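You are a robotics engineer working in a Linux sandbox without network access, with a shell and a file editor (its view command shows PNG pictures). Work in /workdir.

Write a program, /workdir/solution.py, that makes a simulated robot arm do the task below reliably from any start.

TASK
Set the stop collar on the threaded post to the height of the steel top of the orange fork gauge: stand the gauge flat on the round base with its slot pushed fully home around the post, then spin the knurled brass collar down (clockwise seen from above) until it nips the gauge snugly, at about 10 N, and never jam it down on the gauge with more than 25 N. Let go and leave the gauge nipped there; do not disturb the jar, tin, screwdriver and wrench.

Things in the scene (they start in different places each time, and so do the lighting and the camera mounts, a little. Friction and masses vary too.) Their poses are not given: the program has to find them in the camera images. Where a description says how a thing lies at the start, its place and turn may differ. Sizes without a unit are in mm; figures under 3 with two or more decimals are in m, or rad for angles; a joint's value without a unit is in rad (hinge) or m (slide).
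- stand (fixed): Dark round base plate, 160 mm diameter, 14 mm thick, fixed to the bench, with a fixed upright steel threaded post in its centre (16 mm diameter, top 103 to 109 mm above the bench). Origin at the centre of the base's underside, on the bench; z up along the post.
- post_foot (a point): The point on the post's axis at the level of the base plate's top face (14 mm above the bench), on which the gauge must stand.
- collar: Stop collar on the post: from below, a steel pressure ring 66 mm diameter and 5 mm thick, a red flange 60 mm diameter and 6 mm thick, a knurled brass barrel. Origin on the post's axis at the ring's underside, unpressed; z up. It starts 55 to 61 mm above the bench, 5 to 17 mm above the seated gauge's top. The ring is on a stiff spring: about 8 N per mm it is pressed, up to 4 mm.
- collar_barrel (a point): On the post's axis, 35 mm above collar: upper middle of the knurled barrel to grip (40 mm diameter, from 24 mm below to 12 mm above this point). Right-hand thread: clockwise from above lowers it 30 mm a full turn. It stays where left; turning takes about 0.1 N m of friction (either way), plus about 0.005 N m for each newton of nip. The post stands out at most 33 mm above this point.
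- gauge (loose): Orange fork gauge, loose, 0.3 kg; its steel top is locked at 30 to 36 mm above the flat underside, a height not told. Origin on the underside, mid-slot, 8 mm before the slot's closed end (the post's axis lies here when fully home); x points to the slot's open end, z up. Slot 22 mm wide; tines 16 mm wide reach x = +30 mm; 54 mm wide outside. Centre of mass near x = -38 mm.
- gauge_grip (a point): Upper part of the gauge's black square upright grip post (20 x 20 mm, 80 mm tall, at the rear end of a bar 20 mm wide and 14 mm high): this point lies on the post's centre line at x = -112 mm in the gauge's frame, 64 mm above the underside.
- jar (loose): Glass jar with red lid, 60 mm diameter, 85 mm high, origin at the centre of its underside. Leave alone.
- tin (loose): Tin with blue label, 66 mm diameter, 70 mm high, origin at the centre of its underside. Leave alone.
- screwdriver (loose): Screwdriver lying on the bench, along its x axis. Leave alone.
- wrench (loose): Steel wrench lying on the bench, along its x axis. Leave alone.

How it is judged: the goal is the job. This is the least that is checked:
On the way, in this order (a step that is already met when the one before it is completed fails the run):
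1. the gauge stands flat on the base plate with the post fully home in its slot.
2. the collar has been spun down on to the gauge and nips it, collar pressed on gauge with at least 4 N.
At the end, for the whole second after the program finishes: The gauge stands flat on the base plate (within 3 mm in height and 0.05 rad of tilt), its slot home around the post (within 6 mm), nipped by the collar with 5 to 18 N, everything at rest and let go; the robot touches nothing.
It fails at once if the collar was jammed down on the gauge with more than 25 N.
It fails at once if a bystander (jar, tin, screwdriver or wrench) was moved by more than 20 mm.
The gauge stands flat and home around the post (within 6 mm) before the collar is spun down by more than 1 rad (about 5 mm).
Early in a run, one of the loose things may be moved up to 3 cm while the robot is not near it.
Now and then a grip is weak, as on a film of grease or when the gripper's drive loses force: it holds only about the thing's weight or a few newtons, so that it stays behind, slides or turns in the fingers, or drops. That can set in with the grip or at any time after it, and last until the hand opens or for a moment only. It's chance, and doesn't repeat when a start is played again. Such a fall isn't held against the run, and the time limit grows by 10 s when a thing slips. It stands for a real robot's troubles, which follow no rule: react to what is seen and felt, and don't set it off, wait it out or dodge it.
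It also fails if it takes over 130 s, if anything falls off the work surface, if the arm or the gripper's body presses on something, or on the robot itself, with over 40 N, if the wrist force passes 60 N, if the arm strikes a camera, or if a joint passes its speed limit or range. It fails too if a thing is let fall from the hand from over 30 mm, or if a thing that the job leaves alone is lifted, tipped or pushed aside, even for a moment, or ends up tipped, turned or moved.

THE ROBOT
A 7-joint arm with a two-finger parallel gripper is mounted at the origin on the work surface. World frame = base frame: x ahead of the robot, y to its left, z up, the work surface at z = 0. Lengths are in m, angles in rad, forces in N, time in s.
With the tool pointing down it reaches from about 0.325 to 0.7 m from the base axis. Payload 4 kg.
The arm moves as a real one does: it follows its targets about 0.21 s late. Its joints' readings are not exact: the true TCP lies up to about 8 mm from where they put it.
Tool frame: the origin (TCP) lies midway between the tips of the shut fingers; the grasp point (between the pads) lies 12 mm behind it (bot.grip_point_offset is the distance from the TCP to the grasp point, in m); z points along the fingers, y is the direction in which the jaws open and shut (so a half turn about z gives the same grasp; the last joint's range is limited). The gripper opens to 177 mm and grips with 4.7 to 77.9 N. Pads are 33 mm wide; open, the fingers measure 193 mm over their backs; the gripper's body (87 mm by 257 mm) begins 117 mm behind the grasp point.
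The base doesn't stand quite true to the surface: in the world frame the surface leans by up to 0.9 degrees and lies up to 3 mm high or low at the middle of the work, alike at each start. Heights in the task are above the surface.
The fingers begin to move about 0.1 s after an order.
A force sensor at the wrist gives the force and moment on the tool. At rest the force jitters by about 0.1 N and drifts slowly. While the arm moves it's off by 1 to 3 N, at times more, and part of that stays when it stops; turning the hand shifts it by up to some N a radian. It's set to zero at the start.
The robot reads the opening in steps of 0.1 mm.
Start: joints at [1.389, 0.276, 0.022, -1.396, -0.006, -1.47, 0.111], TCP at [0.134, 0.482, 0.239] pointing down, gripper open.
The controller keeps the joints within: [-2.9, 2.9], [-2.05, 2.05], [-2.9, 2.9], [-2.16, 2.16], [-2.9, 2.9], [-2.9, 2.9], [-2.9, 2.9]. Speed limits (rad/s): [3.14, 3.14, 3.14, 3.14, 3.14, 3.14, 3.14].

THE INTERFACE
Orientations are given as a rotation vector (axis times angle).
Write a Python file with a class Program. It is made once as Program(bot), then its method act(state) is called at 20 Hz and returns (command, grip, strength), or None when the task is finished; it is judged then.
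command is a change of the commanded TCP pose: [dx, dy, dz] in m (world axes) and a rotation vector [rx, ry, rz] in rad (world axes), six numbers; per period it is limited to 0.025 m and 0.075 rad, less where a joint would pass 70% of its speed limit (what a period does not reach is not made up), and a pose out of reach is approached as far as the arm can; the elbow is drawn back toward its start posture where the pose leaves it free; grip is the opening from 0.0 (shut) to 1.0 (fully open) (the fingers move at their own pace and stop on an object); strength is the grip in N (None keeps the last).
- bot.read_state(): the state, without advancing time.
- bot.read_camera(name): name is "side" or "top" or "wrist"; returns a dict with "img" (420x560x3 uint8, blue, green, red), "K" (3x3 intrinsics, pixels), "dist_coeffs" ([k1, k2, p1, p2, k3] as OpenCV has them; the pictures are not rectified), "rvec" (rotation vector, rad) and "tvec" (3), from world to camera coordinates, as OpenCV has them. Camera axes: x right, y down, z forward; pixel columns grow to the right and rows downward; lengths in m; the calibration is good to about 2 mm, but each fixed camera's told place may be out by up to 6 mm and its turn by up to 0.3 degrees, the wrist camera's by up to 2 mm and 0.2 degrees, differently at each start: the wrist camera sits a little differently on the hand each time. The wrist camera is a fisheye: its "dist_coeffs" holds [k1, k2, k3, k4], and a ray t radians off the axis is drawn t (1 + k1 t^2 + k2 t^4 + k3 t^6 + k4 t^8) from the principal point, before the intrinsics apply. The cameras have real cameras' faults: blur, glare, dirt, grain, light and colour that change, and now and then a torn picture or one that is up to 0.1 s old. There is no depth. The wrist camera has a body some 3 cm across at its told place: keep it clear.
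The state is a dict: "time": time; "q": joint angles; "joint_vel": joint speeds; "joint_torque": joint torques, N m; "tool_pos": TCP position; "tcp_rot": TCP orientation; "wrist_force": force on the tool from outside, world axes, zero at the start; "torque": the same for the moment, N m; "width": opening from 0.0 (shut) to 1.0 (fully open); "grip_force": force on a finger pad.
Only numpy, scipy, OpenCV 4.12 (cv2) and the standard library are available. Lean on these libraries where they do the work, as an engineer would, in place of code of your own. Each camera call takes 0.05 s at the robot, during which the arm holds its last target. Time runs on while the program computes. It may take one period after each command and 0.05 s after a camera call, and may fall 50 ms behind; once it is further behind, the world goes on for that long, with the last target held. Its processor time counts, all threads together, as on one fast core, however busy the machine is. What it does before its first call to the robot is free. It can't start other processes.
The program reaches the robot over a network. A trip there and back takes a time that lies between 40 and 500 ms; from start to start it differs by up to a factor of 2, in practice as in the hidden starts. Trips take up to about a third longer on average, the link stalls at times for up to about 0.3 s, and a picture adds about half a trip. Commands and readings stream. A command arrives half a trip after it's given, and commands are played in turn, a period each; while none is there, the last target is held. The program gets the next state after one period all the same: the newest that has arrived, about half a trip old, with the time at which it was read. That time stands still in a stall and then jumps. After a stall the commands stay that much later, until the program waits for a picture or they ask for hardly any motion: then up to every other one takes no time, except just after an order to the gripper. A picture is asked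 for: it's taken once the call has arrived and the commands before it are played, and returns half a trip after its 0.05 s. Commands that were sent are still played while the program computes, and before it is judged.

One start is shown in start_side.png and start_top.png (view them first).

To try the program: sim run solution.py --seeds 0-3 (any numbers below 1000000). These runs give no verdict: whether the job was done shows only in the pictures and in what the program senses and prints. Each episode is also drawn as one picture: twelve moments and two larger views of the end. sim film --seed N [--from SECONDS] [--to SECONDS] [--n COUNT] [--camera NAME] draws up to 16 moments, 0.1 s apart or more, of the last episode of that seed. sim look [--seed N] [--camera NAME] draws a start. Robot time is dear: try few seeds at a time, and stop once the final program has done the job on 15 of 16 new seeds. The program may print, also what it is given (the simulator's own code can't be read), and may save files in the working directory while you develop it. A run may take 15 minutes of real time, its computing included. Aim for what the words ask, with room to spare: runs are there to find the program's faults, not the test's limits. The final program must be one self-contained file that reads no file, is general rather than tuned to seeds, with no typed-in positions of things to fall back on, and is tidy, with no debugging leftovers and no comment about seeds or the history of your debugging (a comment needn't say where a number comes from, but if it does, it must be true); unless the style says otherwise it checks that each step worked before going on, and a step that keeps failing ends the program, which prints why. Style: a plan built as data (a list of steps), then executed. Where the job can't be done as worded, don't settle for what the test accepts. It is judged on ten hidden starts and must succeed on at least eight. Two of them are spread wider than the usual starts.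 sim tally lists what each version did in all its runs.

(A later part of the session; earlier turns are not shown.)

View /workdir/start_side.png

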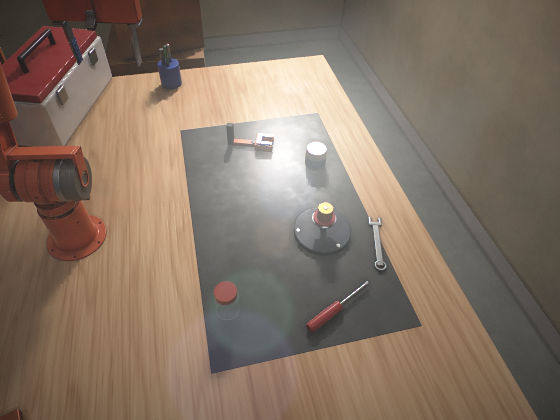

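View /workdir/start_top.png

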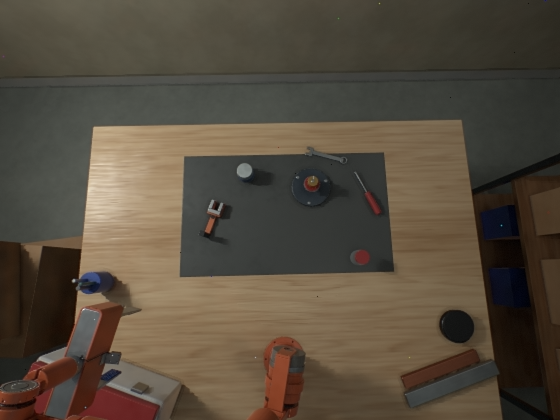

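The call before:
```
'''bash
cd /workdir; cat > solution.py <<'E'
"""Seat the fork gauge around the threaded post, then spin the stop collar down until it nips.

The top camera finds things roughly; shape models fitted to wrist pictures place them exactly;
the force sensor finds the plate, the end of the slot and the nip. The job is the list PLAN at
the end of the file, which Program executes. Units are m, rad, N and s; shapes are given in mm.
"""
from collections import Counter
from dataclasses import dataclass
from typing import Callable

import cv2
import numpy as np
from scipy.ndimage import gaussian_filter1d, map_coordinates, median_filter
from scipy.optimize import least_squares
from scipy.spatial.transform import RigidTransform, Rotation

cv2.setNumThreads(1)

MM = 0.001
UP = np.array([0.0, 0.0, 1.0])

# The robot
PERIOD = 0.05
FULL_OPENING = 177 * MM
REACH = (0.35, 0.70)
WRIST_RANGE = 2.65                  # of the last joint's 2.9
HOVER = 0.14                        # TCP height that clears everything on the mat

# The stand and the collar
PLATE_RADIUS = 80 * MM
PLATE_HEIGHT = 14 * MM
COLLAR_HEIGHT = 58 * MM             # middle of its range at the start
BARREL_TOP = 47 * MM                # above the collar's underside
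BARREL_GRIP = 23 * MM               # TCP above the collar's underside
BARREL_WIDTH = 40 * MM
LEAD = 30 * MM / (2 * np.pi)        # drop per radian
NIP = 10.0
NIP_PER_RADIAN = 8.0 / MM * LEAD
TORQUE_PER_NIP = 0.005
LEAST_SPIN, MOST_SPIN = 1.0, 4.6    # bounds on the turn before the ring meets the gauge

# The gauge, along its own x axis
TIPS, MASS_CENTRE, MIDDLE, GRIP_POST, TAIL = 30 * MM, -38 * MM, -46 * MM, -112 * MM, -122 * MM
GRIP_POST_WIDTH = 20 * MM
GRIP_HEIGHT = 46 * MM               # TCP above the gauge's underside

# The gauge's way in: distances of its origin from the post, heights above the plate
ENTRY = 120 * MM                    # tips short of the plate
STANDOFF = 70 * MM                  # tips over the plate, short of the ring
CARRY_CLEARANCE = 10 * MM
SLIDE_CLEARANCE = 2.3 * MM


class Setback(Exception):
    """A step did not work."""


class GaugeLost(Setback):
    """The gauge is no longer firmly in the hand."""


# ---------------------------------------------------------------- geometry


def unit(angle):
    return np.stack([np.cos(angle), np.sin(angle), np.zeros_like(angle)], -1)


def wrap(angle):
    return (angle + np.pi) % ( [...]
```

View /workdir/dev/a.png

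```text
0.6667231270000009 0.11231362299999859
```

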